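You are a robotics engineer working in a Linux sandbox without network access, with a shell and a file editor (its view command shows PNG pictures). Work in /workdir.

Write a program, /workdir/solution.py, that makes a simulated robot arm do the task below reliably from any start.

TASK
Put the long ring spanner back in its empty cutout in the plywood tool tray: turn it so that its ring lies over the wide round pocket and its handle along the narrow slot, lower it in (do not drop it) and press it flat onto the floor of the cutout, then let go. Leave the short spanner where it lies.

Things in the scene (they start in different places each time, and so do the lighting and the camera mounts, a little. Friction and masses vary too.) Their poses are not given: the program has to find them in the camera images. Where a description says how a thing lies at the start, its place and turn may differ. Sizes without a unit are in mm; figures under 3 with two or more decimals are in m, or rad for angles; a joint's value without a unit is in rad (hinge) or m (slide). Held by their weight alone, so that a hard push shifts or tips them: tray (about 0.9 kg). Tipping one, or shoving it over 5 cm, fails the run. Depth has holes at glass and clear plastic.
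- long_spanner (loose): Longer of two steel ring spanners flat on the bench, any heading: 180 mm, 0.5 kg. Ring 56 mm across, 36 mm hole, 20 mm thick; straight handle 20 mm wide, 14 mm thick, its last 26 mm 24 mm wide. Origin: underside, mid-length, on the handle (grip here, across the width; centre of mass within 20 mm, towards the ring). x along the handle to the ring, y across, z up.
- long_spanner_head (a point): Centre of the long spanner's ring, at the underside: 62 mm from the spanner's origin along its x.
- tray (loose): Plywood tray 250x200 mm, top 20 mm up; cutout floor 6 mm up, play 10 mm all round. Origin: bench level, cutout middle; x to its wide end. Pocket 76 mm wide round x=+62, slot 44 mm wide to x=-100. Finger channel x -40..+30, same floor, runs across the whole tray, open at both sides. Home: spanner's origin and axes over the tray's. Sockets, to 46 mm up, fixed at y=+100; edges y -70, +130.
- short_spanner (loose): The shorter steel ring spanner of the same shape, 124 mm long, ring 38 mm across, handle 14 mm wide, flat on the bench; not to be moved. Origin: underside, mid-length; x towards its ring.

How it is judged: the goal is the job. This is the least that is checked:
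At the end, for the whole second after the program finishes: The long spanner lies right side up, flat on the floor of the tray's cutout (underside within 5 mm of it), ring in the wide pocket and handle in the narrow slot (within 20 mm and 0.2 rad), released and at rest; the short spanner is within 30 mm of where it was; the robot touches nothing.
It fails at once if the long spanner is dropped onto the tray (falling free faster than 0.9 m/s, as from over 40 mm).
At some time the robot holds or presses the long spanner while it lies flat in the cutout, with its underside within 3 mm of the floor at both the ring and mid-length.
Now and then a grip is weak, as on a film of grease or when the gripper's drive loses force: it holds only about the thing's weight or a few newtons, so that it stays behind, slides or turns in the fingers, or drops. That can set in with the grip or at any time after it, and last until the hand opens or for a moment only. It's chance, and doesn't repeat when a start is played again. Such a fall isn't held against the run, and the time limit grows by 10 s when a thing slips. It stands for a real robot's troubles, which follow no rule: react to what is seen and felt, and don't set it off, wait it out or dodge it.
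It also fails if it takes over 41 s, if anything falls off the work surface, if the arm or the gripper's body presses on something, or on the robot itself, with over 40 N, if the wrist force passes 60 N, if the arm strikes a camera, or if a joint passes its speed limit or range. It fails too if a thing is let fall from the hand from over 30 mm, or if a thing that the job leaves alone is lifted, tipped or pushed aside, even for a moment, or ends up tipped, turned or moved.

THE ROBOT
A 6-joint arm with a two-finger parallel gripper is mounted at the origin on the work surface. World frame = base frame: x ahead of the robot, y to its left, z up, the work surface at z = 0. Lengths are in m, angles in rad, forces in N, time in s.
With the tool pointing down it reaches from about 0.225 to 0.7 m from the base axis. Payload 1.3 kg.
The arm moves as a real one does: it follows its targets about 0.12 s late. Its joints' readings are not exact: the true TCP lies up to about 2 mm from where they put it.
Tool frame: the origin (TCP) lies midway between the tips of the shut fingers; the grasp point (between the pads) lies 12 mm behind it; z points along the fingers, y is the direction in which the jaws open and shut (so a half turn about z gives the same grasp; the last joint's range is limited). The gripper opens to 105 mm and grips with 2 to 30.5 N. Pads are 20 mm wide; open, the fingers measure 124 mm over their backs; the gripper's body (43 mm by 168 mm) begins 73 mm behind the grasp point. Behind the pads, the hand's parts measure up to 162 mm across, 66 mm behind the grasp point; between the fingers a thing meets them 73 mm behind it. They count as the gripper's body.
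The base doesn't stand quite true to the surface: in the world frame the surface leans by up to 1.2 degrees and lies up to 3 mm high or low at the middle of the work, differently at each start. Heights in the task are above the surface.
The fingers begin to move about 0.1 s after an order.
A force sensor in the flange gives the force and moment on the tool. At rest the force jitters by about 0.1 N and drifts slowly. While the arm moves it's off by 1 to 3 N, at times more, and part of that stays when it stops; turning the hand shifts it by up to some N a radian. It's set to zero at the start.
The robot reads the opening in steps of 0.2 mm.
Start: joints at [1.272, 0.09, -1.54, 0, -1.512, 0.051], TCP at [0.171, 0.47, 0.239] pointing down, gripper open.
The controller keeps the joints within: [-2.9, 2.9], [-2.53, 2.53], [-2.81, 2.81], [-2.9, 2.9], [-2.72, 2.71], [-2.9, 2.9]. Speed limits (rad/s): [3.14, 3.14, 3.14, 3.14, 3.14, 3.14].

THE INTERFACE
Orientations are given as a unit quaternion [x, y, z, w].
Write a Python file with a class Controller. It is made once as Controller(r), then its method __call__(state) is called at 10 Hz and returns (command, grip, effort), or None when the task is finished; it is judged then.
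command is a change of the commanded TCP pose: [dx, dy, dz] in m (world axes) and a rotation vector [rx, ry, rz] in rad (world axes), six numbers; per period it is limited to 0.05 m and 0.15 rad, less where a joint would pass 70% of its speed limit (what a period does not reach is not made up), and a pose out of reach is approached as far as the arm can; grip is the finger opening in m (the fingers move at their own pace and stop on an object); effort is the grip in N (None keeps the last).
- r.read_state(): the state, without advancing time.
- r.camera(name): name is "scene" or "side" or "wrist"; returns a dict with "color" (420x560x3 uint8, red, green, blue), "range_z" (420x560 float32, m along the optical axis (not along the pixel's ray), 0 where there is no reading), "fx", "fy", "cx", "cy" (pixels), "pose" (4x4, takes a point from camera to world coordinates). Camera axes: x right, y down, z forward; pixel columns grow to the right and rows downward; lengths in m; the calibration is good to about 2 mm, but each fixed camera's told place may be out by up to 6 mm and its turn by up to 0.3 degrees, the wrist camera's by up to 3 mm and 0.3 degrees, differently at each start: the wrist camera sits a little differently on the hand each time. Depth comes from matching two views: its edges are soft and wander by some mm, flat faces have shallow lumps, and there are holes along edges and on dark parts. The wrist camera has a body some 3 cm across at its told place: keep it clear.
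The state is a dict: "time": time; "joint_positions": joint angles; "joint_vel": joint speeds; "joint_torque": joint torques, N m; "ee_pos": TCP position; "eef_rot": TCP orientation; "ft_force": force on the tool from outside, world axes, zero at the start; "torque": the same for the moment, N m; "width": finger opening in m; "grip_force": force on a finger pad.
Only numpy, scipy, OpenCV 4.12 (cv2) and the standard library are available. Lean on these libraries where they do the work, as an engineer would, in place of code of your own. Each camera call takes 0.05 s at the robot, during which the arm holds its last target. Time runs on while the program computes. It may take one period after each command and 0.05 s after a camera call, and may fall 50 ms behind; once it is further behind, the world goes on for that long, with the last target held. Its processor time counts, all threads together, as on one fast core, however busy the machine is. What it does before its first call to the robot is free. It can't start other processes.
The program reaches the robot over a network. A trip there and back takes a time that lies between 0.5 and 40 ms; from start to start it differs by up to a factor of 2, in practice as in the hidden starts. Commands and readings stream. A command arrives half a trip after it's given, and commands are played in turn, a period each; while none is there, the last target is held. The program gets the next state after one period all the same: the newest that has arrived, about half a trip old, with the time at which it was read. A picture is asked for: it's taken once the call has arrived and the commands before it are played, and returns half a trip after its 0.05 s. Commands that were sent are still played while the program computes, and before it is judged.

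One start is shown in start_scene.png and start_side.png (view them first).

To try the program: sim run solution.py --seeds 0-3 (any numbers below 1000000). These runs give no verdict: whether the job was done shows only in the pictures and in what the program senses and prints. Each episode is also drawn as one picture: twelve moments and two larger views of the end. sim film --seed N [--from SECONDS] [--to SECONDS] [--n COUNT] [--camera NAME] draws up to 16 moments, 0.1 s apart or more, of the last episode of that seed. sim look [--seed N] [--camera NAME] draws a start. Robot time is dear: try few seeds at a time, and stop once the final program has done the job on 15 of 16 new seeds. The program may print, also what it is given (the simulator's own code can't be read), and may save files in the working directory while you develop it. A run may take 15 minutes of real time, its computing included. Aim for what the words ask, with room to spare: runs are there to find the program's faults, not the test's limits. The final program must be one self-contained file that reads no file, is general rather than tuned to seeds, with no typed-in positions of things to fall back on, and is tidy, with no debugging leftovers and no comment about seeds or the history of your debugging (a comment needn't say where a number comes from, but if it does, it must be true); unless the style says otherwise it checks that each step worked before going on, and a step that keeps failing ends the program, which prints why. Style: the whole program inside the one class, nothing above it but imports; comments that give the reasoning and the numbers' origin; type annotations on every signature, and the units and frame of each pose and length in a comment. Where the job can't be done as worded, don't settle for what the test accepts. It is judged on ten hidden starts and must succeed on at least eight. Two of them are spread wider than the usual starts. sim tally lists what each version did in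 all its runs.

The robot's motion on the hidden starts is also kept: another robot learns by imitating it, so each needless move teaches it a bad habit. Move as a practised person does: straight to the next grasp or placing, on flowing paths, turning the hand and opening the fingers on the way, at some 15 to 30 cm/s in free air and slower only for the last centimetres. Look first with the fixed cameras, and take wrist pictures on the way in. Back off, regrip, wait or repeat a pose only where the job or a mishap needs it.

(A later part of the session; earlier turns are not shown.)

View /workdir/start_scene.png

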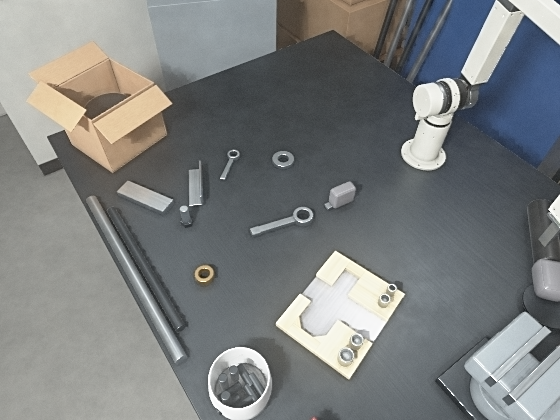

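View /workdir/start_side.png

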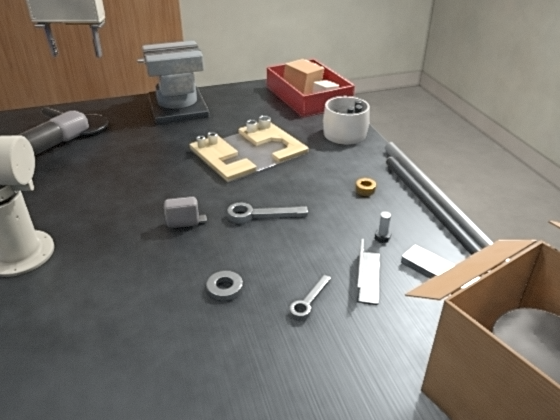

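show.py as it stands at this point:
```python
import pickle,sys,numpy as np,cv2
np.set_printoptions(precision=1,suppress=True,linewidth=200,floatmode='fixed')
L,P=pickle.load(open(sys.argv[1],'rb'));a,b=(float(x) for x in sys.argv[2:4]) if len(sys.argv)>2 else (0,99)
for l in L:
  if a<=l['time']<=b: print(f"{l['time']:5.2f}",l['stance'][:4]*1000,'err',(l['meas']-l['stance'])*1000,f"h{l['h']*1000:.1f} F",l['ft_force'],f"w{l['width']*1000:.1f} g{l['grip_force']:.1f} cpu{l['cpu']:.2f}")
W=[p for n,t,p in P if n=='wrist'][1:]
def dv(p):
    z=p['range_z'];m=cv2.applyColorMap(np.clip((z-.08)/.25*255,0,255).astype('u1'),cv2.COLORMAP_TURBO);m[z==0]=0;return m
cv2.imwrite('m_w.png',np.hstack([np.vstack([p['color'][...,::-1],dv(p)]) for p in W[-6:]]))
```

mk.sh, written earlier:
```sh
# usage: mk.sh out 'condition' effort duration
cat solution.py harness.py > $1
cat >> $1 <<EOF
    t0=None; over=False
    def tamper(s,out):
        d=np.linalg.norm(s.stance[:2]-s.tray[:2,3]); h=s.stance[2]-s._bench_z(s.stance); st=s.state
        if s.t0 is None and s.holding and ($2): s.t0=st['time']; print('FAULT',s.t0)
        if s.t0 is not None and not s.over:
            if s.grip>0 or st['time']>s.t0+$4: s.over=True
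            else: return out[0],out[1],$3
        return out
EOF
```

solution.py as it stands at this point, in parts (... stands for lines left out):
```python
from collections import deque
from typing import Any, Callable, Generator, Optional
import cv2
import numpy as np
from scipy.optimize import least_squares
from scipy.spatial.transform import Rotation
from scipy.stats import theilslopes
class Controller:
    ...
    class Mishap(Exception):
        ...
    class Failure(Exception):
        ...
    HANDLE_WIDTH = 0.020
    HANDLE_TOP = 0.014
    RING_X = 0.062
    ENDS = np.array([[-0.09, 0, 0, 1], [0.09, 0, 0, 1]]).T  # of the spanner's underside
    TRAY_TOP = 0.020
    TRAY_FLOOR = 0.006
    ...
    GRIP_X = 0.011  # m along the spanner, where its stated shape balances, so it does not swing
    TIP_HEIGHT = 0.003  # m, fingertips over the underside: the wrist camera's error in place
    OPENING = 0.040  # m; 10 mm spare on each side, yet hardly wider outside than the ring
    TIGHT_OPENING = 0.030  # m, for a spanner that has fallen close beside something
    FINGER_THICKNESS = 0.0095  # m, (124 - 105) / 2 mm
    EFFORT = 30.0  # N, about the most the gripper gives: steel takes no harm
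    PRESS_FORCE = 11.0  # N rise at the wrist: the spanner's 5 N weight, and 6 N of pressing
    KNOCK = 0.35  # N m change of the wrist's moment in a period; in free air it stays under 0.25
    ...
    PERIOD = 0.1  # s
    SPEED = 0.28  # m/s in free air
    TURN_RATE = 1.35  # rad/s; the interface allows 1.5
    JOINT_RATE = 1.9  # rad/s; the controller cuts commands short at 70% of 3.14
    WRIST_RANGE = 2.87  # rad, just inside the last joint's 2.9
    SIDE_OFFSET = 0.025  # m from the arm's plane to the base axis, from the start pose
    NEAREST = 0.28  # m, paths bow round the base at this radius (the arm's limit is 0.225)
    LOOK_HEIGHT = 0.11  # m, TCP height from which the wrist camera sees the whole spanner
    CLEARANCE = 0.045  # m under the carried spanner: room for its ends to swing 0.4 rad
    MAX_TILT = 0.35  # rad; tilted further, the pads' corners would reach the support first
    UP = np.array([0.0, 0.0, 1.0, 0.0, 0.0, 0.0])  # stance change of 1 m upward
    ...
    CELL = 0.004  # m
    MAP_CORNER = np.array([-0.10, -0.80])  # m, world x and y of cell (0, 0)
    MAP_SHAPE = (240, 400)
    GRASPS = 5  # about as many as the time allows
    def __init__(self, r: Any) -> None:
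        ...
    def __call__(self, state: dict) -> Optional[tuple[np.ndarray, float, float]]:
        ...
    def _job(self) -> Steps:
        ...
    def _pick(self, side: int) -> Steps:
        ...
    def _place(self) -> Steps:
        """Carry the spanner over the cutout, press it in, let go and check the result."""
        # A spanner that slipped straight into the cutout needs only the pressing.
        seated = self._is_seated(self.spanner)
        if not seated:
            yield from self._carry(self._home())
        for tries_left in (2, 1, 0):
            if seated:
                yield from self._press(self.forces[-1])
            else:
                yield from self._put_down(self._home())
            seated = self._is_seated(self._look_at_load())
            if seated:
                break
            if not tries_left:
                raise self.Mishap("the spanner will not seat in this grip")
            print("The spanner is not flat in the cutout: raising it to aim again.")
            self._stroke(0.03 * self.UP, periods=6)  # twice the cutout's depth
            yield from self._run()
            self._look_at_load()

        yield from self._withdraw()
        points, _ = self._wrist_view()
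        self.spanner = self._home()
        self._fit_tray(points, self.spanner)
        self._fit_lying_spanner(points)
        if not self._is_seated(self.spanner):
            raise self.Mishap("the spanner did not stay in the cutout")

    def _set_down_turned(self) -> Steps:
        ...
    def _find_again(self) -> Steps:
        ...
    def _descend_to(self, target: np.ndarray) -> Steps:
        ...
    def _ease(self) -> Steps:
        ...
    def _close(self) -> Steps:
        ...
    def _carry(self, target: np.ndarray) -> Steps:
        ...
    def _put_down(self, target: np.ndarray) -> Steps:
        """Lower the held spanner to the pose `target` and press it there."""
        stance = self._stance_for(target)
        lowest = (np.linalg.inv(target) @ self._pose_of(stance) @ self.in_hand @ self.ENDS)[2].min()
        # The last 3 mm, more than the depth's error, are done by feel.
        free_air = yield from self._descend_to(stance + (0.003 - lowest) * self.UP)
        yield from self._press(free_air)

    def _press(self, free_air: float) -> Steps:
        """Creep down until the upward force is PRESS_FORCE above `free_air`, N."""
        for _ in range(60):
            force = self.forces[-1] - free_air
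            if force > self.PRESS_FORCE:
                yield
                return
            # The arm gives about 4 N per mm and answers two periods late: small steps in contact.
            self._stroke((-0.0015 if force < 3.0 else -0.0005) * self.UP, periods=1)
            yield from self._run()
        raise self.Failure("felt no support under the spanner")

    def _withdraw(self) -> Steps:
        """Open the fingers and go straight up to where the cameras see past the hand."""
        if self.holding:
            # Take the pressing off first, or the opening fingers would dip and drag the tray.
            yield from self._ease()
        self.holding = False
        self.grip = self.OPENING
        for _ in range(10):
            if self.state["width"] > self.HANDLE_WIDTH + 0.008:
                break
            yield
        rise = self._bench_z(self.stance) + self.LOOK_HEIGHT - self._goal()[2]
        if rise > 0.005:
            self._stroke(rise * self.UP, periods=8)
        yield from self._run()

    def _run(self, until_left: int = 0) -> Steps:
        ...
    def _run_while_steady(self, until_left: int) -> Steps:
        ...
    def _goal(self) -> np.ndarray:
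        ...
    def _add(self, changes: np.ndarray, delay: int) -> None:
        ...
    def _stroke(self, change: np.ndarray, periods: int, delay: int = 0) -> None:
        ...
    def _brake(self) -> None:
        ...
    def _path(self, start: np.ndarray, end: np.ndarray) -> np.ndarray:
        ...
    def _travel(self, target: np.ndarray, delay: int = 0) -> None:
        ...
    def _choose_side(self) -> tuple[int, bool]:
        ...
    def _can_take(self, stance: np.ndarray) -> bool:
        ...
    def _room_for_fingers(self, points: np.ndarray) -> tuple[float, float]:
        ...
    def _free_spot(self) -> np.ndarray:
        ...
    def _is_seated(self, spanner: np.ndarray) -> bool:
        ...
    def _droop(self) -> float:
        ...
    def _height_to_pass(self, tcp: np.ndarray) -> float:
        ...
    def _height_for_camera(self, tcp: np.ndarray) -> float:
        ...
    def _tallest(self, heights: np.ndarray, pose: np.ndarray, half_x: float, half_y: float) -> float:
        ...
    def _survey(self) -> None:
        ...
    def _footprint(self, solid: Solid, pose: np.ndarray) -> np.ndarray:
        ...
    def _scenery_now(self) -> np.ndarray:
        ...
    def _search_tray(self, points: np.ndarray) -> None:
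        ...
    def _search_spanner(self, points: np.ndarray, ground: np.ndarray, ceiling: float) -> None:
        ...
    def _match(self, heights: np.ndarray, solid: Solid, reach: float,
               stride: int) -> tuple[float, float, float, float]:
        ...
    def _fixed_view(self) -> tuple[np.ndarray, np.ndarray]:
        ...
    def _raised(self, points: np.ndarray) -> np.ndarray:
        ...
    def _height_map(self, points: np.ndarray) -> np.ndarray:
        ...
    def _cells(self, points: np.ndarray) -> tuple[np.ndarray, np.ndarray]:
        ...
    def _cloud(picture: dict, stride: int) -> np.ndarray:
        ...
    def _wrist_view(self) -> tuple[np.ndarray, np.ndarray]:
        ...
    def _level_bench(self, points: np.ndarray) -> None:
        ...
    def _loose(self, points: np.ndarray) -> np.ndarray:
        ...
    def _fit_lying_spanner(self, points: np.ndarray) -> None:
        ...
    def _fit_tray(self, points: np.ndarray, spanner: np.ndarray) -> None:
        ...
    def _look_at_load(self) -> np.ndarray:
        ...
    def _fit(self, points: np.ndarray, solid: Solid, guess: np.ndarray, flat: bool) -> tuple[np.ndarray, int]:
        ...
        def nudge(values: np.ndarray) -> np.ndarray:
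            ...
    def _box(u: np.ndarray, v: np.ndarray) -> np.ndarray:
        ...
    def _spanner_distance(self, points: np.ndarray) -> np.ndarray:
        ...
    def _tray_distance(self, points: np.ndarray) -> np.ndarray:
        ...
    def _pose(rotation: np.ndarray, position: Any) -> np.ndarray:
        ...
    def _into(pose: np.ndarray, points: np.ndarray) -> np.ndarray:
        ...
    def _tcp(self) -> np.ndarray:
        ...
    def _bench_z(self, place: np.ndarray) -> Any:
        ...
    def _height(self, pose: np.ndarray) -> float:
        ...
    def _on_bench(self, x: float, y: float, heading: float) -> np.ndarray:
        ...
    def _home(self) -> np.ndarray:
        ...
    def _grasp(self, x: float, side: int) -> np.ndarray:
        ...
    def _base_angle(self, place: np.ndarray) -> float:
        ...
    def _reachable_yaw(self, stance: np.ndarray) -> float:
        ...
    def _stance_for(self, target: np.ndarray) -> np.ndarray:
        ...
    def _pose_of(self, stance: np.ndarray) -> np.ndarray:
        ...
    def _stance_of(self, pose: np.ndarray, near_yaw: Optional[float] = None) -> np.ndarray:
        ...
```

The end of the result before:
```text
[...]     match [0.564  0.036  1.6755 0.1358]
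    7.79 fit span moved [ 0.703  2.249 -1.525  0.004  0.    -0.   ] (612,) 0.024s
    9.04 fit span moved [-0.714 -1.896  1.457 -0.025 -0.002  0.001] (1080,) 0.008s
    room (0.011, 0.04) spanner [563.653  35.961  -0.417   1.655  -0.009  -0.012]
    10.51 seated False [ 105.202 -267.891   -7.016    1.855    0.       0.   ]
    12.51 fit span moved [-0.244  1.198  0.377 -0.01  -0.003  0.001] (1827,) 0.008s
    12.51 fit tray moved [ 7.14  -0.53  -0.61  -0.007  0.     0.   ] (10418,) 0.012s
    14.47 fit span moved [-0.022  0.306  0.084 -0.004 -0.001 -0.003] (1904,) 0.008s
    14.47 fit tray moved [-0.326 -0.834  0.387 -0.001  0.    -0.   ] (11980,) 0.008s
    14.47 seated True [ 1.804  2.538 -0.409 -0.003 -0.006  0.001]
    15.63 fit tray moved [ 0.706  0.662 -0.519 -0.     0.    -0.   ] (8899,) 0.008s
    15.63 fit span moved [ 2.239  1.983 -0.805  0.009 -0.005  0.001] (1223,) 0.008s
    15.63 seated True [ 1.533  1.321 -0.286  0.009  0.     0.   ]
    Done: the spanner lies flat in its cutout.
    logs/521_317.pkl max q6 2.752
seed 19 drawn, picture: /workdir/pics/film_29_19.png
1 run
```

```bash
cd /workdir; python3 show.py logs/438_136.pkl 6.2 16 | cut -c1-150 | awk 'NR<36||NR%4==0'
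```

View /workdir/pics/film_28_18.png

```text
 6.24 [ 479.2   38.7   77.9 1863.1] err [  15.8  -26.9    2.1 -281.5    3.6    0.9] h76.3 F [ 0.1  0.7 -5.3] w19.6 g30.0 cpu0.00
 6.34 [ 475.1   46.0   77.9 1939.9] err [  13.2  -22.1    2.2 -230.3    3.4    0.9] h76.5 F [-2.1 -1.8 -3.7] w19.8 g7.0 cpu0.00
 6.44 [ 473.0   49.6   77.9 1978.3] err [   8.7  -14.0    2.2 -148.1    3.4    1.2] h76.6 F [-1.7 -1.5 -3.0] w19.8 g7.0 cpu0.00
 6.54 [ 473.0   49.6   80.6 1978.3] err [  4.4  -5.6  -0.0 -62.9   3.3   0.4] h77.0 F [-0.7 -1.9 -3.2] w19.8 g7.0 cpu0.04
 6.70 [ 473.0   49.6   89.8 1978.3] err [ 1.3 -0.4 -9.2 -7.9  3.0  0.4] h77.1 F [-0.0 -1.8 -2.7] w19.8 g7.0 cpu0.00
 6.80 [ 473.0   49.6   99.2 1978.3] err [  0.5  -0.1 -17.2  -2.8   2.8   1.2] h78.6 F [ 0.5 -1.1 -4.2] w19.4 g30.0 cpu0.00
 6.90 [ 473.0   49.6  103.9 1978.3] err [ -2.5  -0.3 -17.1  -1.7   1.8   8.3] h83.4 F [-0.5 -2.5 -5.8] w19.4 g30.0 cpu0.00
 7.00 [ 473.0   49.6  105.8 1978.3] err [-1.4  0.0 -9.3 -0.9  2.0  5.1] h93.0 F [-0.8 -2.1 -4.0] w19.4 g30.0 cpu0.06
 7.16 [ 473.0   49.6  111.9 1978.3] err [ 0.3  0.5 -6.7 -0.2  2.7  0.1] h101.8 F [-0.2 -1.5 -3.6] w19.4 g30.0 cpu0.00
 7.26 [ 473.0   49.6  122.5 1978.3] err [ -0.5   0.5 -15.8   0.0   2.3   2.9] h103.2 F [-0.5 -2.4 -4.3] w19.4 g30.0 cpu0.00
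 7.36 [ 473.0   49.6  134.9 1978.3] err [ -0.8   0.5 -23.1   0.2   2.1   4.4] h108.2 F [ 0.8 -2.0 -5.3] w19.4 g30.0 cpu0.00
 7.46 [ 472.7   50.2  145.4 1984.8] err [ -0.0  -0.0 -23.7  -6.1   2.8   5.4] h118.3 F [ 0.4 -1.2 -3.6] w19.4 g30.0 cpu0.00
 7.56 [ 471.3   52.8  151.6 2012.3] err [  2.1  -2.5 -17.4 -33.1   5.0  12.1] h130.7 F [ 0.5 -2.4 -4.4] w19.4 g30.0 cpu0.00
 7.66 [ 468.1   58.5  153.4 2072.6] err [  5.5  -7.6  -8.1 -85.7   9.1  27.9] h141.8 F [ 0.8 -2.6 -3.0] w19.4 g30.0 cpu0.00
 7.76 [ 463.3   67.4  153.4 2165.5] err [   9.7  -13.9   -0.4 -152.2   14.3   49.0] h149.5 F [ 1.4 -2.3 -4.1] w19.4 g30.0 cpu0.00
 7.86 [ 457.4   78.2  153.3 2279.5] err [  13.9  -19.4    4.2 -210.7   18.7   66.7] h154.0 F [ 1.5 -3.3 -3.3] w19.4 g30.0 cpu0.00
 7.96 [ 451.1   89.6  153.3 2400.0] err [  15.3  -22.6    4.5 -245.8   21.0   80.2] h154.3 F [ 0.3 -4.1 -4.8] w19.4 g30.0 cpu0.00
 8.06 [ 444.8  101.0  153.3 2520.5] err [  15.5  -23.7    4.2 -258.9   21.5   86.1] h154.0 F [ 2.4 -3.4 -4.9] w19.4 g30.0 cpu0.00
 8.16 [ 438.6  112.4  153.2 2641.0] err [  15.3  -23.8    4.2 -261.9   21.4   87.7] h154.0 F [ 0.6 -2.3 -2.4] w19.4 g30.0 cpu0.00
 8.26 [ 432.7  123.2  153.2 2755.0] err [  14.8  -23.2    4.3 -256.1   20.8   86.1] h154.1 F [ 0.1 -3.2 -3.5] w19.4 g30.0 cpu0.00
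 8.36 [ 427.8  132.0  153.2 2848.0] err [  13.3  -20.6    4.3 -229.8   18.6   77.5] h154.1 F [ 1.4 -4.2 -4.3] w19.4 g30.0 cpu0.00
 8.46 [ 425.0  137.3  151.3 2908.3] err [  10.0  -15.0    6.1 -177.4   14.5   60.2] h154.1 F [ 1.6 -3.5 -5.1] w19.4 g30.0 cpu0.02
 8.62 [ 424.4  138.7  144.6 2935.9] err [  4.5  -5.2  12.4 -90.2   8.3  30.5] h153.8 F [ 2.7 -3.8 -3.9] w19.4 g30.0 cpu0.00
 8.72 [ 424.8  138.2  132.6 2942.4] err [  2.2  -0.8  22.1 -47.9   4.1  15.7] h151.4 F [ 1.5 -4.4 -3.1] w19.4 g30.0 cpu0.00
 8.82 [ 425.1  137.7  117.0 2942.5] err [  0.5   1.6  30.9 -16.0   2.1   5.4] h144.6 F [ 3.4 -3.5 -4.7] w19.4 g30.0 cpu0.00
 8.92 [ 425.1  137.7  101.4 2942.5] err [ 0.9  1.7 37.3 -3.1  3.6 -3.0] h135.4 F [ 2.4 -3.9 -3.8] w19.4 g30.0 cpu0.00
 9.02 [ 425.1  137.7   88.6 2942.5] err [ 1.1  1.9 36.1  1.9  4.5 -4.8] h121.4 F [ 2.1 -4.3 -2.9] w19.4 g30.0 cpu0.00
 9.12 [ 425.1  137.7   79.5 2942.5] err [ 0.8  1.8 29.5  3.1  4.1 -3.6] h105.7 F [ 2.3 -3.8 -3.3] w19.4 g30.0 cpu0.00
 9.22 [ 425.1  137.7   73.8 2942.5] err [ 0.5  1.8 21.6  3.5  3.6 -2.5] h92.2 F [ 1.7 -4.1 -5.5] w19.4 g30.0 cpu0.00
 9.32 [ 425.1  137.7   70.0 2942.5] err [ 0.4  1.8 15.0  3.2  3.1 -1.2] h81.7 F [ 3.5 -3.7 -3.5] w19.4 g30.0 cpu0.00
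 9.42 [ 425.1  137.7   67.6 2942.5] err [ 0.3  1.6 10.1  2.6  2.2  0.3] h74.4 F [ 2.2 -3.8 -4.5] w19.4 g30.0 cpu0.00
 9.52 [ 425.1  137.7   66.8 2942.5] err [0.4 1.3 6.2 1.7 1.6 1.1] h69.8 F [ 2.7 -4.3 -3.8] w19.4 g30.0 cpu0.00
 9.62 [ 425.1  137.7   65.3 2942.5] err [0.4 1.0 4.7 1.0 1.2 1.8] h66.8 F [ 2.7 -3.5 -3.8] w19.4 g30.0 cpu0.00
 9.72 [ 425.1  137.7   63.8 2942.5] err [0.4 0.9 4.8 0.6 1.0 1.9] h65.3 F [ 2.1 -3.8 -3.7] w19.4 g30.0 cpu0.00
 9.82 [ 425.1  137.7   62.3 2942.5] err [0.5 0.9 5.0 0.2 1.0 1.7] h64.1 F [ 2.7 -3.5 -3.9] w19.4 g30.0 cpu0.00
 9.92 [ 425.1  137.7   60.8 2942.5] err [0.4 0.8 4.8 0.1 0.8 2.1] h62.4 F [ 2.3 -4.1 -3.2] w19.4 g30.0 cpu0.00
10.32 [ 425.1  137.7   54.8 2942.5] err [0.6 0.8 5.0 0.1 0.9 1.6] h56.6 F [ 2.0 -3.8 -2.8] w19.4 g30.0 cpu0.00
10.72 [ 425.1  137.7   48.8 2942.5] err [0.8 1.0 5.2 0.2 1.2 1.2] h50.8 F [ 1.9 -3.5 -0.8] w19.4 g30.0 cpu0.00
11.12 [ 425.1  137.7   46.8 2942.5] err [0.7 0.9 2.9 0.0 1.0 1.5] h46.5 F [ 1.9 -4.1  0.3] w19.4 g30.0 cpu0.00
11.52 [ 425.1  137.7   44.8 2942.5] err [0.3 0.7 2.5 0.1 0.6 2.5] h44.0 F [ 1.9 -3.5  0.5] w19.4 g30.0 cpu0.00
11.92 [ 425.1  137.7   42.8 2942.5] err [0.2 0.7 2.3 0.1 0.5 2.8] h41.9 F [ 1.6 -3.4 -0.1] w19.4 g30.0 cpu0.00
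12.32 [ 425.1  137.7   40.8 2942.5] err [ 0.2  0.6  2.4 -0.1  0.4  2.7] h40.0 F [ 1.5 -3.9 -0.0] w19.4 g30.0 cpu0.00
12.72 [ 425.1  137.7   38.8 2942.5] err [ 0.2  0.6  2.4 -0.1  0.4  2.7] h38.0 F [ 1.8 -3.7  0.1] w19.4 g30.0 cpu0.00
13.12 [ 425.1  137.7   36.8 2942.5] err [0.2 0.6 2.3 0.0 0.5 2.8] h35.9 F [ 1.7 -3.9  0.5] w19.4 g30.0 cpu0.00
13.52 [ 425.1  137.7   34.8 2942.5] err [0.2 0.7 2.3 0.1 0.5 2.7] h33.9 F [ 1.6 -3.8  0.6] w19.4 g30.0 cpu0.00
13.92 [ 425.1  137.7   32.8 2942.5] err [0.2 0.7 2.4 0.1 0.5 2.7] h32.0 F [ 1.8 -3.6  0.0] w19.4 g30.0 cpu0.00
14.32 [ 425.1  137.7   30.8 2942.5] err [ 0.3  0.6  2.4 -0.0  0.5  2.6] h30.0 F [ 1.7 -4.2  0.6] w19.4 g30.0 cpu0.00
14.72 [ 425.1  137.7   28.8 2942.5] err [ 0.3  0.6  2.4 -0.0  0.5  2.6] h28.0 F [ 1.4 -4.1  0.1] w19.4 g30.0 cpu0.00
15.12 [ 425.1  137.7   26.8 2942.5] err [ 0.2  0.6  2.4 -0.0  0.5  2.6] h26.0 F [ 1.5 -3.8  0.8] w19.4 g30.0 cpu0.00
15.52 [ 425.1  137.7   24.8 2942.5] err [0.2 0.7 2.4 0.1 0.5 2.6] h24.0 F [ 1.6 -3.7  0.5] w19.4 g30.0 cpu0.00
```

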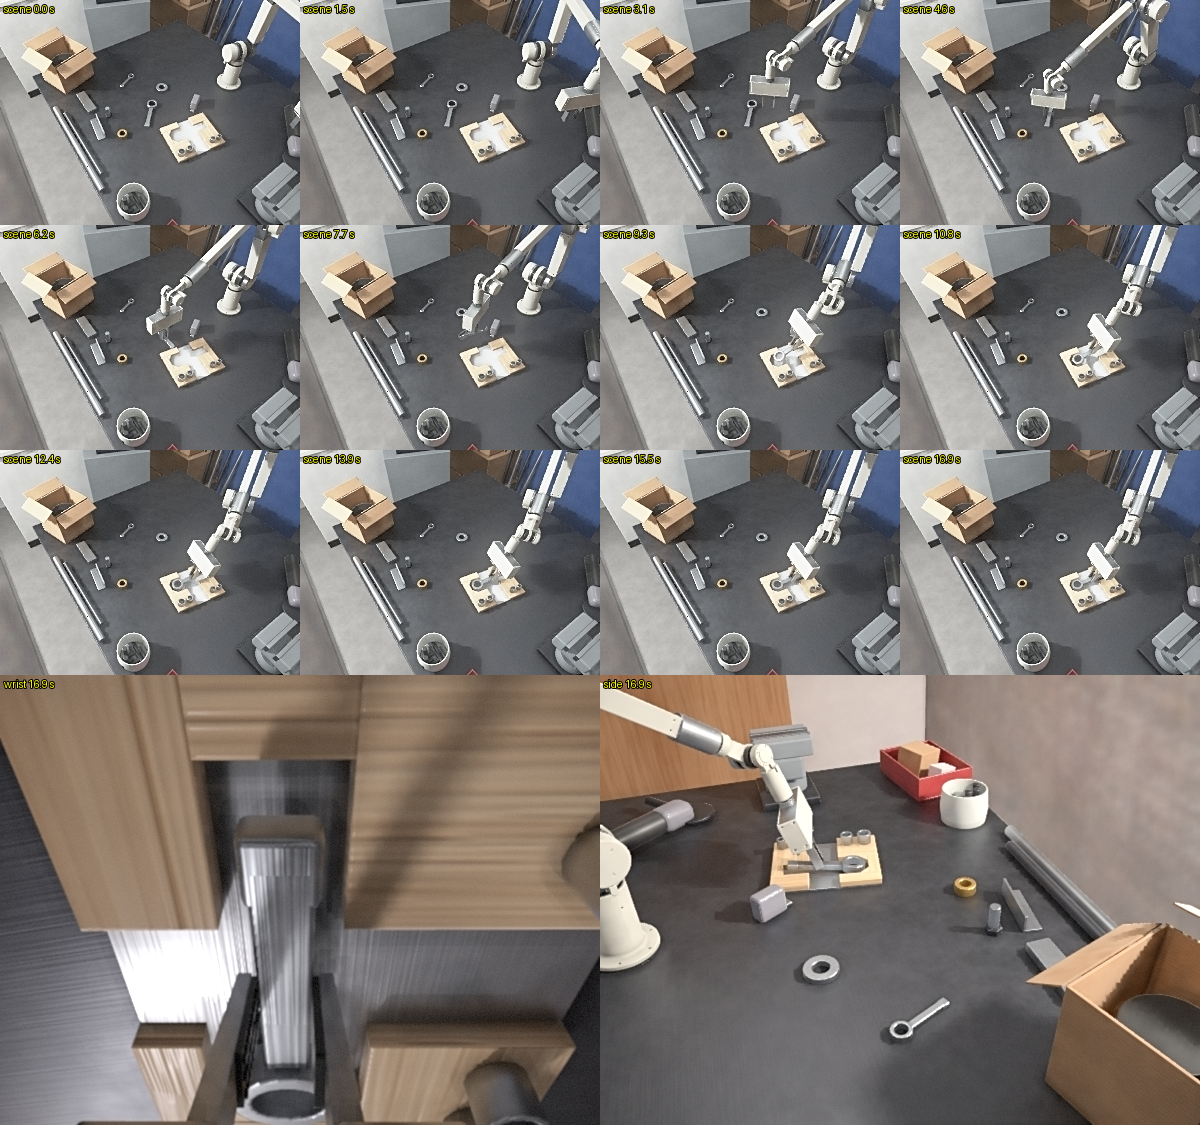

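```bash
cd /workdir; python3 - <<'E'
s=open('solution.py').read()
def rep(a,b):
    global s
    assert s.count(a)==1,a
    s=s.replace(a,b)
i=s.index("    def _press");j=s.index("    def _withdraw")
s=s[:i]+'''    def _press(self, target: np.ndarray, free_air: float) -> Steps:
        """Creep down onto the pose `target` until the force is PRESS_FORCE above `free_air`, N."""
        while (force := self.forces[-1] - free_air) < self.PRESS_FORCE:
            tips = self._into(target, self.stance[:3])[2]
            if tips < -0.012:
                raise self.Failure("felt no support under the spanner")
            # The arm gives about 4 N per mm and answers two periods late: small steps in contact.
            # Higher up, a light force is only a swung spanner turning flat in the fingers.
            touching = force > (3.0 if tips < 0.008 else 7.0)
            self._stroke((-0.0005 if touching else -0.0015) * self.UP, periods=1)
            yield from self._run()
        yield

'''+s[j:]
rep("self._press(free_air)","self._press(target, free_air)")
rep("self._press(self.forces[-1])","self._press(self._home(), self.forces[-1])")
open('solution.py','w').write(s)
E
sh mk.sh f2.py 'd<0.12' 7.0 0.45; echo "    GRIP_X=-0.015" >> f2.py; sim run f2.py --seeds 18 | cut -c1-120;  cat solution.py
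```

```text
seed 18: ran (16.59 s, 0.66 s of it while the program computed)
  peaks (forces smoothed over 0.04 s; joint_speed as a share of its limit): {'wrist_N': 9.77, 'joint_speed': 0.33}
  printed:
    match [0.436  0.136  6.1436 0.0766]
    0.06 fit tray moved [-0.431  3.372  0.931 -0.051  0.     0.   ] (3658,) 0.032s
    match [ 0.524  -0.068   3.9095  0.1159]
    0.06 fit span moved [-1.309 -1.397 -0.2    0.01   0.     0.   ] (685,) 0.044s
    3.52 fit span moved [ 4.535  8.416  0.167 -0.004 -0.004  0.009] (862,) 0.016s
    room (-0.015, 0.04) spanner [526.651 -75.262   3.615  -2.367   0.017   0.008]
    4.99 seated False [ 129.552 -193.664   -6.963   -2.177    0.       0.   ]
    FAULT 6.3917
    6.69 fit span moved [-2.628  0.898 -6.102  0.007  0.061  0.005] (1109,) 0.012s
    6.69 fit tray moved [ 4.152 -3.926 -1.627 -0.005  0.     0.   ] (10117,) 0.012s
    The grip gave way or the spanner knocked something: carrying on from a fresh look.
    7.15 fit span moved [-0.214  0.043 -0.598 -0.001  0.027 -0.   ] (1056,) 0.008s
    7.15 fit tray moved [-0.126  0.132  0.002 -0.001  0.    -0.   ] (9807,) 0.008s
    The grip gave way or the spanner knocked something: carrying on from a fresh look.
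    8.61 fit span moved [-0.112 -0.103 -0.147  0.002  0.007  0.011] (1029,) 0.012s
    8.61 fit tray moved [-0.999  1.343  0.224  0.012  0.     0.   ] (7119,) 0.016s
    14.07 fit span moved [ 2.016  0.264  4.304 -0.009 -0.062 -0.002] (1449,) 0.012s
    14.07 fit tray moved [-1.947 -0.095 -0.275 -0.007  0.     0.   ] (17412,) 0.012s
    14.07 seated True [ 4.961  1.783 -0.108 -0.    -0.001  0.003]
    15.22 fit tray moved [ 0.665 -0.224  0.106  0.     0.    -0.   ] (8611,) 0.008s
    15.22 fit span moved [ 5.415  1.835 -0.025 -0.001 -0.001 -0.003] (1289,) 0.008s
    15.22 seated True [ 4.75   2.059 -0.131 -0.001  0.    -0.   ]
    Done: the spanner lies flat in its cutout.
    logs/437_136.pkl max q6 2.32
seed 18 drawn, picture: /workdir/pics/film_30_18.png
1 run
from collections import deque
from typing import Any, Callable, Generator, Optional

import cv2
import numpy as np
from scipy.optimize import least_squares
from scipy.spatial.transform import Rotation
from scipy.stats import theilslopes


class Controller:
    """Puts the long ring spanner into its cutout in the tray.

    The fixed cameras give a height map in which spanner and tray are found by shape.
    Wrist pictures taken on the way in refine both, by fitting solid models to the depth.
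    The spanner is lowered until the wrist feels the floor, pressed, checked and let go.

    Units are m, rad, N and s. A "pose" is a 4x4 matrix from a thing's own frame (as the
    task defines it) to the world frame, unless said otherwise. A "stance" is a TCP pose
    as [x, y, z, yaw, tilt about x, tilt about y] in world axes; its yaw is not wrapped,
    so it also tells how far the last joint is wound. A "height" is above the bench.
    """

    Steps = Generator[None, None, Any]  # a part of the job; yields once per period
    Solid = Callable[[np.ndarray], np.ndarray]  # own-frame points -> signed distance, m

    class Mishap(Exception):
        """A step did not work, but the job can be taken up again."""

    class Failure(Exception):
        """The job cannot go on."""

    # Sizes from the task, m, in each thing's own frame.
    HANDLE_WIDTH = 0.020
    HANDLE_TOP = 0.014
    RING_X = 0.062
    ENDS = np.array([[-0.09, 0, 0, 1], [0.09, 0, 0, 1]]).T  # of the spanner's underside
    TRAY_TOP = 0.020
    TRAY_FLOOR = 0.006

    # Grasp.
    GRIP_X = 0.011  # m along the spanner, where its stated shape balances, so it does not swing
    TIP_HEIGHT = 0.003  # m, fingertips over the underside: the wrist camera's error in place
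    OPENING = 0.040  # m; 10 mm spare on each side, yet hardly wider outside than the ring
    TIGHT_OPENING = 0.030  # m, for a spanner that has fallen close beside something
    FINGER_THICKNESS = 0.0095  # m, (124 - 105) / 2 mm
    EFFORT = 30.0  # N, about the most the gripper gives: steel takes no harm
    PRESS_FORCE = 11.0  # N rise at the wrist: the spanner's 5 N weight, and 6 N of pressing
    KNOCK = 0.35  # N m change of the wrist's moment in a period; in free air it stays under 0.25

    # Motion.
    PERIOD = 0.1  # s
    SPEED = 0.28  # m/s in free air
    TURN_RATE = 1.35  # rad/s; the interface allows 1.5
    JOINT_RATE = 1.9  # rad/s; the controller cuts commands short at 70% of 3.14
    WRIST_RANGE = 2.87  # rad, just inside the last joint's 2.9
    SIDE_OFFSET = 0.025  # m from the arm's plane to the base axis, from the start pose
    NEAREST = 0.28  # m, paths bow round the base at this radius (the arm's limit is 0.225)
    LOOK_HEIGHT = 0.11  # m, TCP height from which the wrist camera sees the whole spanner
    CLEARANCE = 0.045  # m under the carried spanner: room for its ends to swing 0.4 rad
    MAX_TILT = 0.35  # rad; tilted further, the pads' corners would reach the support first
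    UP = np.array([0.0, 0.0, 1.0, 0.0, 0.0, 0.0])  # stance change of 1 m upward

    # Height maps: rows along world x, columns along world y, covering the arm's reach.
    CELL = 0.004  # m
    MAP_CORNER = np.array([-0.10, -0.80])  # m, world x and y of cell (0, 0)
    MAP_SHAPE = (240, 400)

    GRASPS = 5  # about as many as the time allows

    def __init__(self, r: Any) -> None:
        self.robot = r
        self.state = r.read_state()
        self.stance = self._stance_of(self._tcp())  # as commanded so far
        self.plan = np.zeros((0, 6))  # stance changes for the coming periods
        self.grip = float(self.state["width"])  # m, commanded opening
        self.holding = False
        self.forces: deque[float] = deque(maxlen=5)  # N, the latest upward forces on the tool
        self.bench = np.zeros(3)  # the surface is z = bench @ [x, y, 1], world frame
        self.scenery = np.zeros(self.MAP_SHAPE)  # m, mean heights without the long spanner
        self.obstacles = np.zeros(self.MAP_SHAPE, np.float32)  # m, the same, highest points
        self.tray = np.eye(4)  # pose
        self.mapped_tray = np.eye(4)  # its pose in the two maps
        self.spanner = np.eye(4)  # pose, as last seen lying
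        self.in_hand = np.eye(4)  # pose of the held spanner in the tool frame
        # Pose of the wrist camera in the tool frame, read while the arm stands still.
        self.mount = np.linalg.inv(self._tcp()) @ r.camera("wrist")["pose"]
        self.job = self._job()

    def __call__(self, state: dict) -> Optional[tuple[np.ndarray, float, float]]:
        """Advance the job, then send the next period of the plan."""
        self.state = state
        self.forces.append(state["ft_force"][2])
        try:
            next(self.job)
        except StopIteration:
            return None
        except self.Failure as failure:
            print(f"Giving up: {failure}.")
            return None
        before = self.stance
        self.stance = before + self.plan[:1].sum(axis=0)
        self.plan = self.plan[1:]
        turn = self._pose_of(self.stance)[:3, :3] @ self._pose_of(before)[:3, :3].T
        command = np.r_[self.stance[:3] - before[:3], Rotation.from_matrix(turn).as_rotvec()]
        return command, self.grip, self.EFFORT

    # ------------------------------------------------------------------ the job

    def _job(self) -> Steps:
        """Pick, place and check; after a mishap, find the spanner again and go on from there."""
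        self._survey()
        lost = False
        for _ in range(self.GRASPS):
            try:
                if lost:
                    yield from self._find_again()
                    lost = False
                side, reaches_home = self._choose_side()
                yield from self._pick(side)
                if reaches_home:
                    yield from self._place()
                    print("Done: the spanner lies flat in its cutout.")
                    return
                yield from self._set_down_turned()
            except self.Mishap as mishap:
                print(f"At {self.state['time']:.1f} s: {mishap}.")
                lost = True
        yield from self._withdraw()
        raise self.Failure(f"the spanner is not in its cutout after {self.GRASPS} grasps")

    def _pick(self, side: int) -> Steps:
        """Go to the spanner, measure it on the way in, and grip its handle."""
        hover = self._stance_of(self.spanner @ self._grasp(self.GRIP_X, side))
        hover[2] = self._bench_z(hover) + self.LOOK_HEIGHT
        hover[3] = self._reachable_yaw(hover)
        self.grip = self.OPENING
        self._travel(hover)
        yield from self._run(until_left=2)

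        points, _ = self._wrist_view()
        self._level_bench(points)
        if np.linalg.norm(self.spanner[:2, 3] - self.tray[:2, 3]) < 0.15:
            self._fit_tray(points, self.spanner)
        self._fit_lying_spanner(points)
        grip_x, self.grip = self._room_for_fingers(points)
        hold = self._grasp(grip_x, side)
        grasp = self._stance_of(self.spanner @ hold, near_yaw=hover[3])
        grasp[3] = self._reachable_yaw(grasp)
        yield from self._descend_to(grasp)
        yield from self._close()
        # The jaws centre and square the handle; how high it sits was set by the arm.
        self.in_hand = np.linalg.inv(hold)
        self.in_hand[2, 3] = (np.linalg.inv(self._tcp()) @ self.spanner)[2, 3]

    def _place(self) -> Steps:
        """Carry the spanner over the cutout, press it in, let go and check the result."""
        # A spanner that slipped straight into the cutout needs only the pressing.
        seated = self._is_seated(self.spanner)
        if not seated:
            yield from self._carry(self._home())
        for tries_left in (2, 1, 0):
            if seated:
                yield from self._press(self._home(), self.forces[-1])
            else:
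                yield from self._put_down(self._home())
            seated = self._is_seated(self._look_at_load())
            if seated:
                break
            if not tries_left:
                raise self.Mishap("the spanner will not seat in this grip")
            print("The spanner is not flat in the cutout: raising it to aim again.")
            self._stroke(0.03 * self.UP, periods=6)  # twice the cutout's depth
            yield from self._run()
            self._look_at_load()

        yield from self._withdraw()
        points, _ = self._wrist_view()
        self.spanner = self._home()
        self._fit_tray(points, self.spanner)
        self._fit_lying_spanner(points)
        if not self._is_seated(self.spanner):
            raise self.Mishap("the spanner did not stay in the cutout")

    def _set_down_turned(self) -> Steps:
        """Turn the spanner on the bench, when neither way of gripping it reaches the cutout."""
        print("The wrist cannot turn that far in one go: setting the spanner down to regrip.")
        spot = self._free_spot()
        yield from self._carry(spot)
        yield from self._put_down(spot)
        self.spanner = spot
        yield from self._withdraw()

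    def _find_again(self) -> Steps:
        """Clear the view and look for the spanner in what now stands out from the scenery."""
        yield from self._withdraw()
        points, _ = self._fixed_view()
        self._search_tray(points)  # a falling spanner can shift it
        # The spanner may bridge a hollow now, so anything a handle's thickness up counts alike.
        self._search_spanner(points, self._scenery_now(), ceiling=self.HANDLE_TOP)

    # ------------------------------------------------------------------ moves

    def _descend_to(self, target: np.ndarray) -> Steps:
        """Go down to the stance `target`, stopping at a touch. Returns the free-air force, N.

        The aim is finished well before the height. The last 14 mm are slow: that is where the
        fingers could meet the handle's top, or the spanner the cutout's rim.
        """
        slow = 0.014 * self.UP
        change = target + slow - self._goal()
        down = change * self.UP
        aim = change - down
        # A bell peaks at twice its mean speed.
        seconds = 2 * max(np.linalg.norm(aim[:3]) / self.SPEED, np.linalg.norm(aim[3:]) / self.TURN_RATE)
        periods = max(4, int(np.ceil(seconds / self.PERIOD)))
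        self._stroke(aim, periods)
        self._stroke(down, periods=8, delay=periods - 4)
        self._stroke(-slow, periods=6, delay=periods + 1)
        yield from self._run(until_left=4)
        # The sensor's zero moves as the hand turns, so it is taken only now.
        free_air = float(np.median(self.forces))
        while len(self.plan):
            yield from self._run(until_left=len(self.plan) - 1)
            if self.forces[-1] - free_air > 6.0:  # N, twice the sensor's error in motion
                self.plan = np.zeros((0, 6))
                yield from self._ease()
        return free_air

    def _ease(self) -> Steps:
        """Take the load off a contact: put the target 1 mm below where the hand has stopped."""
        self._stroke((self.state["ee_pos"][2] - 0.001 - self.stance[2]) * self.UP, periods=1)
        yield

    def _close(self) -> Steps:
        """Shut the fingers and check that they hold the handle firmly."""
        self.grip = 0.0
        for _ in range(8):  # shutting takes 3 periods
            yield
            if self.state["grip_force"] > 0.8 * self.EFFORT:
                break
        else:
            raise self.Mishap(f"the grip came to only {self.state['grip_force']:.0f} N")
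        if abs(self.state["width"] - self.HANDLE_WIDTH) > 0.005:
            raise self.Mishap(f"the fingers shut to {self.state['width']:.3f} m, not on the handle")
        self.holding = True

    def _carry(self, target: np.ndarray) -> Steps:
        """Lift the spanner and swing it to above the pose `target` in one arc, then measure it.

        A spanner that has swung in the fingers could hook the tray and drag it, so at any sign
        of that the hand stops, looks, and sets off again high enough for the low end.
        """
        for _ in range(6):
            droop = self._droop()
            over = self._stance_for(target)
            tallest = max(self._height_to_pass(self._pose_of(s)) for s in self._path(self.stance, over))
            height = max(tallest, self.TRAY_TOP, self._height(self.spanner)) + self.CLEARANCE + droop
            over[2] = self._bench_z(over) + height
            self._stroke((self._bench_z(self.stance) + height - self._goal()[2]) * self.UP, periods=7)
            self._travel(over, delay=4)  # by then two thirds of the lift are done
            steady = yield from self._run_while_steady(until_left=3)
            self._look_at_load()
            if steady and self._droop() < droop + self.CLEARANCE / 2:
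                return
            print("The grip gave way or the spanner knocked something: carrying on from a fresh look.")
            self._brake()
        raise self.Failure("the spanner keeps shifting in the fingers")
< truncated lines 298-560 >
...half + 1, -1).astype(np.float32)
        model = cv2.GaussianBlur(model, (0, 0), 0.004 / cell)
        # Only the thing and a 16 mm rim count, so that neighbours do not spoil the match.
        rim = (slices[0] < 0.016).reshape(model.shape).astype(np.float32)
        image = np.clip(np.nan_to_num(heights[::stride, ::stride]), -0.003, 0.024).astype(np.float32)
        radius = np.hypot(*(np.indices(image.shape) * cell + self.MAP_CORNER[:, None, None]))
        out_of_reach = (radius < 0.2) | (radius > 0.78)
        best = (np.inf, 0.0, 0.0, 0.0)
        for degrees in range(0, 360, 8):
            turn = cv2.getRotationMatrix2D((half, half), degrees, 1)
            shape, mask = (cv2.warpAffine(a, turn, a.shape) for a in (model * rim, rim))
            # The masked sum of squared differences, multiplied out into two correlations.
            misfit = 1 + (cv2.filter2D(image ** 2, -1, mask) - 2 * cv2.filter2D(image, -1, shape)) / np.sum(shape ** 2)
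            misfit[out_of_reach] = np.inf
            value, _, (column, row), _ = cv2.minMaxLoc(misfit)
            best = min(best, (value, *(self.MAP_CORNER + cell * np.array([row, column])), np.radians(degrees)))
        return best[1], best[2], best[3], best[0]

    def _fixed_view(self) -> tuple[np.ndarray, np.ndarray]:
        """Both fixed cameras' points as world (x, y, height), and the mean bench plane.

        Each camera is levelled on the bench as it sees it, which takes out its height error.
        """
        clouds, planes = [], []
        for name in ("scene", "side"):
            points = self._cloud(self.robot.camera(name), 1)
            sample = points[::13]
            sample = sample[(sample[:, 0] > 0) & (np.hypot(sample[:, 0], sample[:, 1]) < 0.8)]
            basis = np.c_[sample[:, :2], np.ones(len(sample))]
            plane = np.zeros(3)
            for band in (0.03, 0.012, 0.007, 0.004, 0.004):  # m; closes in on the bare surface
                near = np.abs(basis @ plane - sample[:, 2]) < band
                plane = np.linalg.lstsq(basis[near], sample[near, 2], rcond=None)[0]
            points[:, 2] -= points[:, :2] @ plane[:2] + plane[2]
            # Leave out the floor, and the arm: all of it but the base is above the fingertips.
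            clouds.append(points[(points[:, 2] > -0.015) & (points[:, 2] < self._height(self._tcp()) - 0.025)])
            planes.append(plane)
        return np.vstack(clouds), np.mean(planes, axis=0)

    def _raised(self, points: np.ndarray) -> np.ndarray:
        """World points for those of (x, y, height) that stand clear of the bench's lumps."""
        raised = points[points[:, 2] > 0.008]
        raised[:, 2] += self._bench_z(raised.T)
        return raised

    def _height_map(self, points: np.ndarray) -> np.ndarray:
        """Mean height per cell of points given as (x, y, height); NaN where nothing was seen."""
        cells, inside = self._cells(points)
        index = np.ravel_multi_index(cells[inside].T, self.MAP_SHAPE)
        total, count = (
            cv2.GaussianBlur(np.bincount(index, w, np.prod(self.MAP_SHAPE)).reshape(self.MAP_SHAPE), (0, 0), 0.6)
            for w in (points[inside, 2], np.ones(len(index))))
        return total / np.where(count > 0.02, count, np.nan)

    def _cells(self, points: np.ndarray) -> tuple[np.ndarray, np.ndarray]:
        """Map cell (row, column) of each world point, and whether it is on the map."""
        cells = np.rint((points[:, :2] - self.MAP_CORNER) / self.CELL).astype(int)
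        return cells, np.all((cells >= 0) & (cells < self.MAP_SHAPE), axis=1)

    @staticmethod
    def _cloud(picture: dict, stride: int) -> np.ndarray:
        """World points from every `stride`-th pixel of a picture."""
        depth = picture["range_z"][::stride, ::stride]
        rows, columns = np.nonzero(depth)
        z = depth[rows, columns]
        local = np.c_[(columns * stride - picture["cx"]) / picture["fx"] * z,
                      (rows * stride - picture["cy"]) / picture["fy"] * z, z]
        return local @ picture["pose"][:3, :3].T + picture["pose"][:3, 3]

    # ------------------------------------------------------------------ wrist camera

    def _wrist_view(self) -> tuple[np.ndarray, np.ndarray]:
        """World points from the wrist camera without the fingers, and the TCP pose at that moment."""
        picture = self.robot.camera("wrist")
        points = self._cloud(picture, 3)
        tcp = picture["pose"] @ np.linalg.inv(self.mount)
        x, _, z = self._into(tcp, points).T
        # The hand lies behind the TCP, within 25 mm of the tool's y-z plane.
        return points[(np.abs(x) > 0.025) | (z > 0.005)], tcp

    def _level_bench(self, points: np.ndarray) -> None:
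        """Shift the bench plane, and what lies on it, to where the wrist camera sees it.

        The fixed cameras can be 10 mm out in height, too much for a handle 14 mm thick.
        """
        points = points[self._tray_distance(self._into(self.tray, points)) > 0.02]
        heights = points[:, 2] - self._bench_z(points.T)
        counts, edges = np.histogram(heights, np.arange(-0.016, 0.017, 0.002))
        if counts.max() < 1000:
            return  # the tray fills the picture
        shift = np.median(heights[np.abs(heights - edges[np.argmax(counts)] - 0.001) < 0.003])
        self.bench[2] += shift
        self.tray[2, 3] += shift
        self.spanner[2, 3] += shift

    def _loose(self, points: np.ndarray) -> np.ndarray:
        """The world points that belong neither to the bench nor to the tray."""
        points = points[points[:, 2] - self._bench_z(points.T) > 0.007]
        return points[self._tray_distance(self._into(self.tray, points)) > 0.005]

    def _fit_lying_spanner(self, points: np.ndarray) -> None:
        """Refine the pose of the spanner where it lies, from the wrist camera's world points."""
        pose, support = self._fit(self._loose(points), self._spanner_distance, self.spanner, flat=False)
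        if support < 450:  # in full view it gives about 1000
            raise self.Mishap("the spanner is not where it was expected")
        level = self._on_bench(pose[0, 3], pose[1, 3], np.arctan2(pose[1, 0], pose[0, 0]))
        if pose[:3, 2] @ level[:3, 2] > np.cos(0.05):
            # So small a tilt is the depth's lumps: the bench's plane is known better.
            pose[:3, :3] = level[:3, :3]
        self.spanner = pose

    def _fit_tray(self, points: np.ndarray, spanner: np.ndarray) -> None:
        """Refine the tray's pose from the wrist camera's world points, apart from the spanner's."""
        points = points[points[:, 2] - self._bench_z(points.T) > 0.0035]
        points = points[self._spanner_distance(self._into(spanner, points)) > 0.008]
        pose, support = self._fit(points, self._tray_distance, self.tray, flat=True)
        if support > 2500:  # a quarter of a full view; less does not pin it down
            self.tray = pose

    def _look_at_load(self) -> np.ndarray:
        """Measure the held spanner and the tray in one picture. Returns the spanner's pose.

        Seen together, their offset is free of the errors of the camera's mount and the joints.
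        """
        points, tcp = self._wrist_view()
        loose = self._loose(points)
        loose = loose[np.abs(self._into(tcp, loose)[:, 1]) < 0.035]
        # In a weak grip it can have swung about the jaws' axis: start from the best such swing.
        guesses = [tcp @ self._pose(Rotation.from_rotvec([0, swing, 0]).as_matrix(), np.zeros(3)) @ self.in_hand
                   for swing in np.arange(-12, 13) * 0.1]
        guess = max(guesses, key=lambda g: np.sum(np.abs(self._spanner_distance(self._into(g, loose[::4]))) < 0.004))
        pose, support = self._fit(loose, self._spanner_distance, guess, flat=False)
        if support > 250:
            self.in_hand = np.linalg.inv(tcp) @ pose
        else:
            print("The held spanner is hardly to be seen: going by its last known place in the hand.")
        self._fit_tray(points, tcp @ self.in_hand)
        return tcp @ self.in_hand

    def _fit(self, points: np.ndarray, solid: Solid, guess: np.ndarray, flat: bool) -> tuple[np.ndarray, int]:
        """Fit a solid to world points near the pose `guess`; `flat` keeps its tilt.

        Returns the pose and the number of points within 2 mm of the fitted surface.
        """
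        free = [0, 1, 2, 5] if flat else [0, 1, 2, 3, 4, 5]

        def nudge(values: np.ndarray) -> np.ndarray:
            twist = np.zeros(6)
            twist[free] = values
            # A turn is counted as its arc at 0.1 m, so that all unknowns are lengths.
            return self._pose(Rotation.from_rotvec(twist[3:] / 0.1).as_matrix(), twist[:3])

        pose = guess
        for band in (0.015, 0.005):  # m; first the guess's error, then the depth's
            local = self._into(pose, points)
            local = local[np.abs(solid(local)) < band]
            if len(local) < 30:
                return guess, 0
            local = local[::len(local) // 1500 + 1]
            # The weak pull towards the guess holds any direction the view leaves open.
            result = least_squares(
                lambda v: np.r_[solid(self._into(nudge(v), local)), 0.3 * v], np.zeros(len(free)),
                loss="soft_l1", f_scale=band / 5, x_scale=0.005, max_nfev=10, ftol=1e-3)
            pose = pose @ nudge(result.x)
        return pose, int(np.sum(np.abs(solid(self._into(pose, points))) < 0.002))

    # ------------------------------------------------------------------ shapes

    @staticmethod
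    def _box(u: np.ndarray, v: np.ndarray) -> np.ndarray:
        """Signed distance to the overlap of two regions that meet squarely, from each one's."""
        return np.hypot(np.maximum(u, 0), np.maximum(v, 0)) + np.minimum(np.maximum(u, v), 0)

    def _spanner_distance(self, points: np.ndarray) -> np.ndarray:
        """Signed distance to the long spanner, for points in its frame (the task's sizes)."""
        x, y, z = points.T
        ring = np.abs(np.hypot(x - self.RING_X, y) - 0.023) - 0.005
        shank = self._box(np.abs(x + 0.025) - 0.065, np.abs(y) - self.HANDLE_WIDTH / 2)
        butt = self._box(np.abs(x + 0.077) - 0.013, np.abs(y) - 0.012)
        return np.minimum(self._box(ring, np.abs(z - 0.010) - 0.010),
                          self._box(np.minimum(shank, butt), np.abs(z - 0.007) - 0.007))

    def _tray_distance(self, points: np.ndarray) -> np.ndarray:
        """Signed distance to the tray less its sockets, for points in its frame (the task's sizes)."""
        x, y, z = points.T
        outline = self._box(np.abs(x) - 0.125, np.abs(y - 0.030) - 0.100)
        pocket = np.hypot(x - self.RING_X, y) - 0.038
        slot = self._box(np.abs(x + 0.025) - 0.075, np.abs(y) - 0.022)
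        channel = np.abs(x + 0.005) - 0.035
        wood = np.maximum(outline, -np.minimum(np.minimum(pocket, slot), channel))
        return np.minimum(self._box(wood, z - self.TRAY_TOP), self._box(outline, z - self.TRAY_FLOOR))

    # ------------------------------------------------------------------ frames

    @staticmethod
    def _pose(rotation: np.ndarray, position: Any) -> np.ndarray:
        """A pose from a 3x3 rotation and a position."""
        pose = np.eye(4)
        pose[:3, :3], pose[:3, 3] = rotation, position
        return pose

    @staticmethod
    def _into(pose: np.ndarray, points: np.ndarray) -> np.ndarray:
        """Points expressed in the frame of `pose`."""
        return (points - pose[:3, 3]) @ pose[:3, :3]

    def _tcp(self) -> np.ndarray:
        """The measured TCP pose."""
        return self._pose(Rotation.from_quat(self.state["eef_rot"]).as_matrix(), self.state["ee_pos"])

    def _bench_z(self, place: np.ndarray) -> Any:
        """World z of the bench under world x = place[0], y = place[1]."""
        return self.bench[0] * place[0] + self.bench[1] * place[1] + self.bench[2]

    def _height(self, pose: np.ndarray) -> float:
        """Height of a pose's origin."""
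        return float(pose[2, 3] - self._bench_z(pose[:3, 3]))

    def _on_bench(self, x: float, y: float, heading: float) -> np.ndarray:
        """Pose of a thing lying flat on the bench at world x, y."""
        lean = Rotation.from_rotvec([self.bench[1], -self.bench[0], 0])
        rotation = (lean * Rotation.from_rotvec([0, 0, heading])).as_matrix()
        return self._pose(rotation, [x, y, self._bench_z(np.array([x, y]))])

    def _home(self) -> np.ndarray:
        """Pose of the spanner when it is in its cutout."""
        return self.tray @ self._pose(np.eye(3), [0, 0, self.TRAY_FLOOR])

    def _grasp(self, x: float, side: int) -> np.ndarray:
        """TCP pose in the spanner's frame for a grip at `x`; side +1 has tool x to the ring."""
        return self._pose(np.diag([side, -side, -1.0]), [x, 0, self.TIP_HEIGHT])

    def _base_angle(self, place: np.ndarray) -> float:
        """The first joint's angle with the TCP over world x = place[0], y = place[1]."""
        return float(np.arctan2(place[1], place[0]) + np.arcsin(self.SIDE_OFFSET / np.hypot(place[0], place[1])))

    def _reachable_yaw(self, stance: np.ndarray) -> float:
        """The stance's yaw, held to the wrist's range (pointing down, joint 6 = joint 1 - yaw)."""
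        base = self._base_angle(stance)
        # A tilt out of the arm's plane turns joint 6 by cot(joint 5) times as much: under 1 here.
        span = self.WRIST_RANGE - abs(stance[4:] @ [np.cos(base), np.sin(base)])
        return float(np.clip(stance[3], base - span, base + span))

    def _stance_for(self, target: np.ndarray) -> np.ndarray:
        """The stance that brings the held spanner to the pose `target`, as far as the wrist can.

        A swing in the fingers beyond the hand's tilt is left for the pressing to flatten.
        """
        stance = self._stance_of(target @ np.linalg.inv(self.in_hand))
        stance[4:] *= self.MAX_TILT / max(self.MAX_TILT, np.linalg.norm(stance[4:]))
        stance[3] = self._reachable_yaw(stance)
        return stance

    def _pose_of(self, stance: np.ndarray) -> np.ndarray:
        """The TCP pose of a stance."""
        rotation = Rotation.from_rotvec([*stance[4:], 0]) * Rotation.from_rotvec([0, 0, stance[3]])
        return self._pose(rotation.as_matrix() @ np.diag([1.0, -1.0, -1.0]), stance[:3])

    def _stance_of(self, pose: np.ndarray, near_yaw: Optional[float] = None) -> np.ndarray:
        """The stance of a TCP pose, with its yaw nearest `near_yaw` or else least wound."""
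        upright = pose[:3, :3] @ np.diag([1.0, -1.0, -1.0])
        tilt = Rotation.align_vectors([upright[:, 2]], [[0, 0, 1]])[0]
        ahead = tilt.inv().apply(upright[:, 0])
        centre = self._base_angle(pose[:3, 3]) if near_yaw is None else near_yaw
        yaw = centre + (np.arctan2(ahead[1], ahead[0]) - centre + np.pi) % (2 * np.pi) - np.pi
        return np.r_[pose[:3, 3], yaw, tilt.as_rotvec()[:2]]
```

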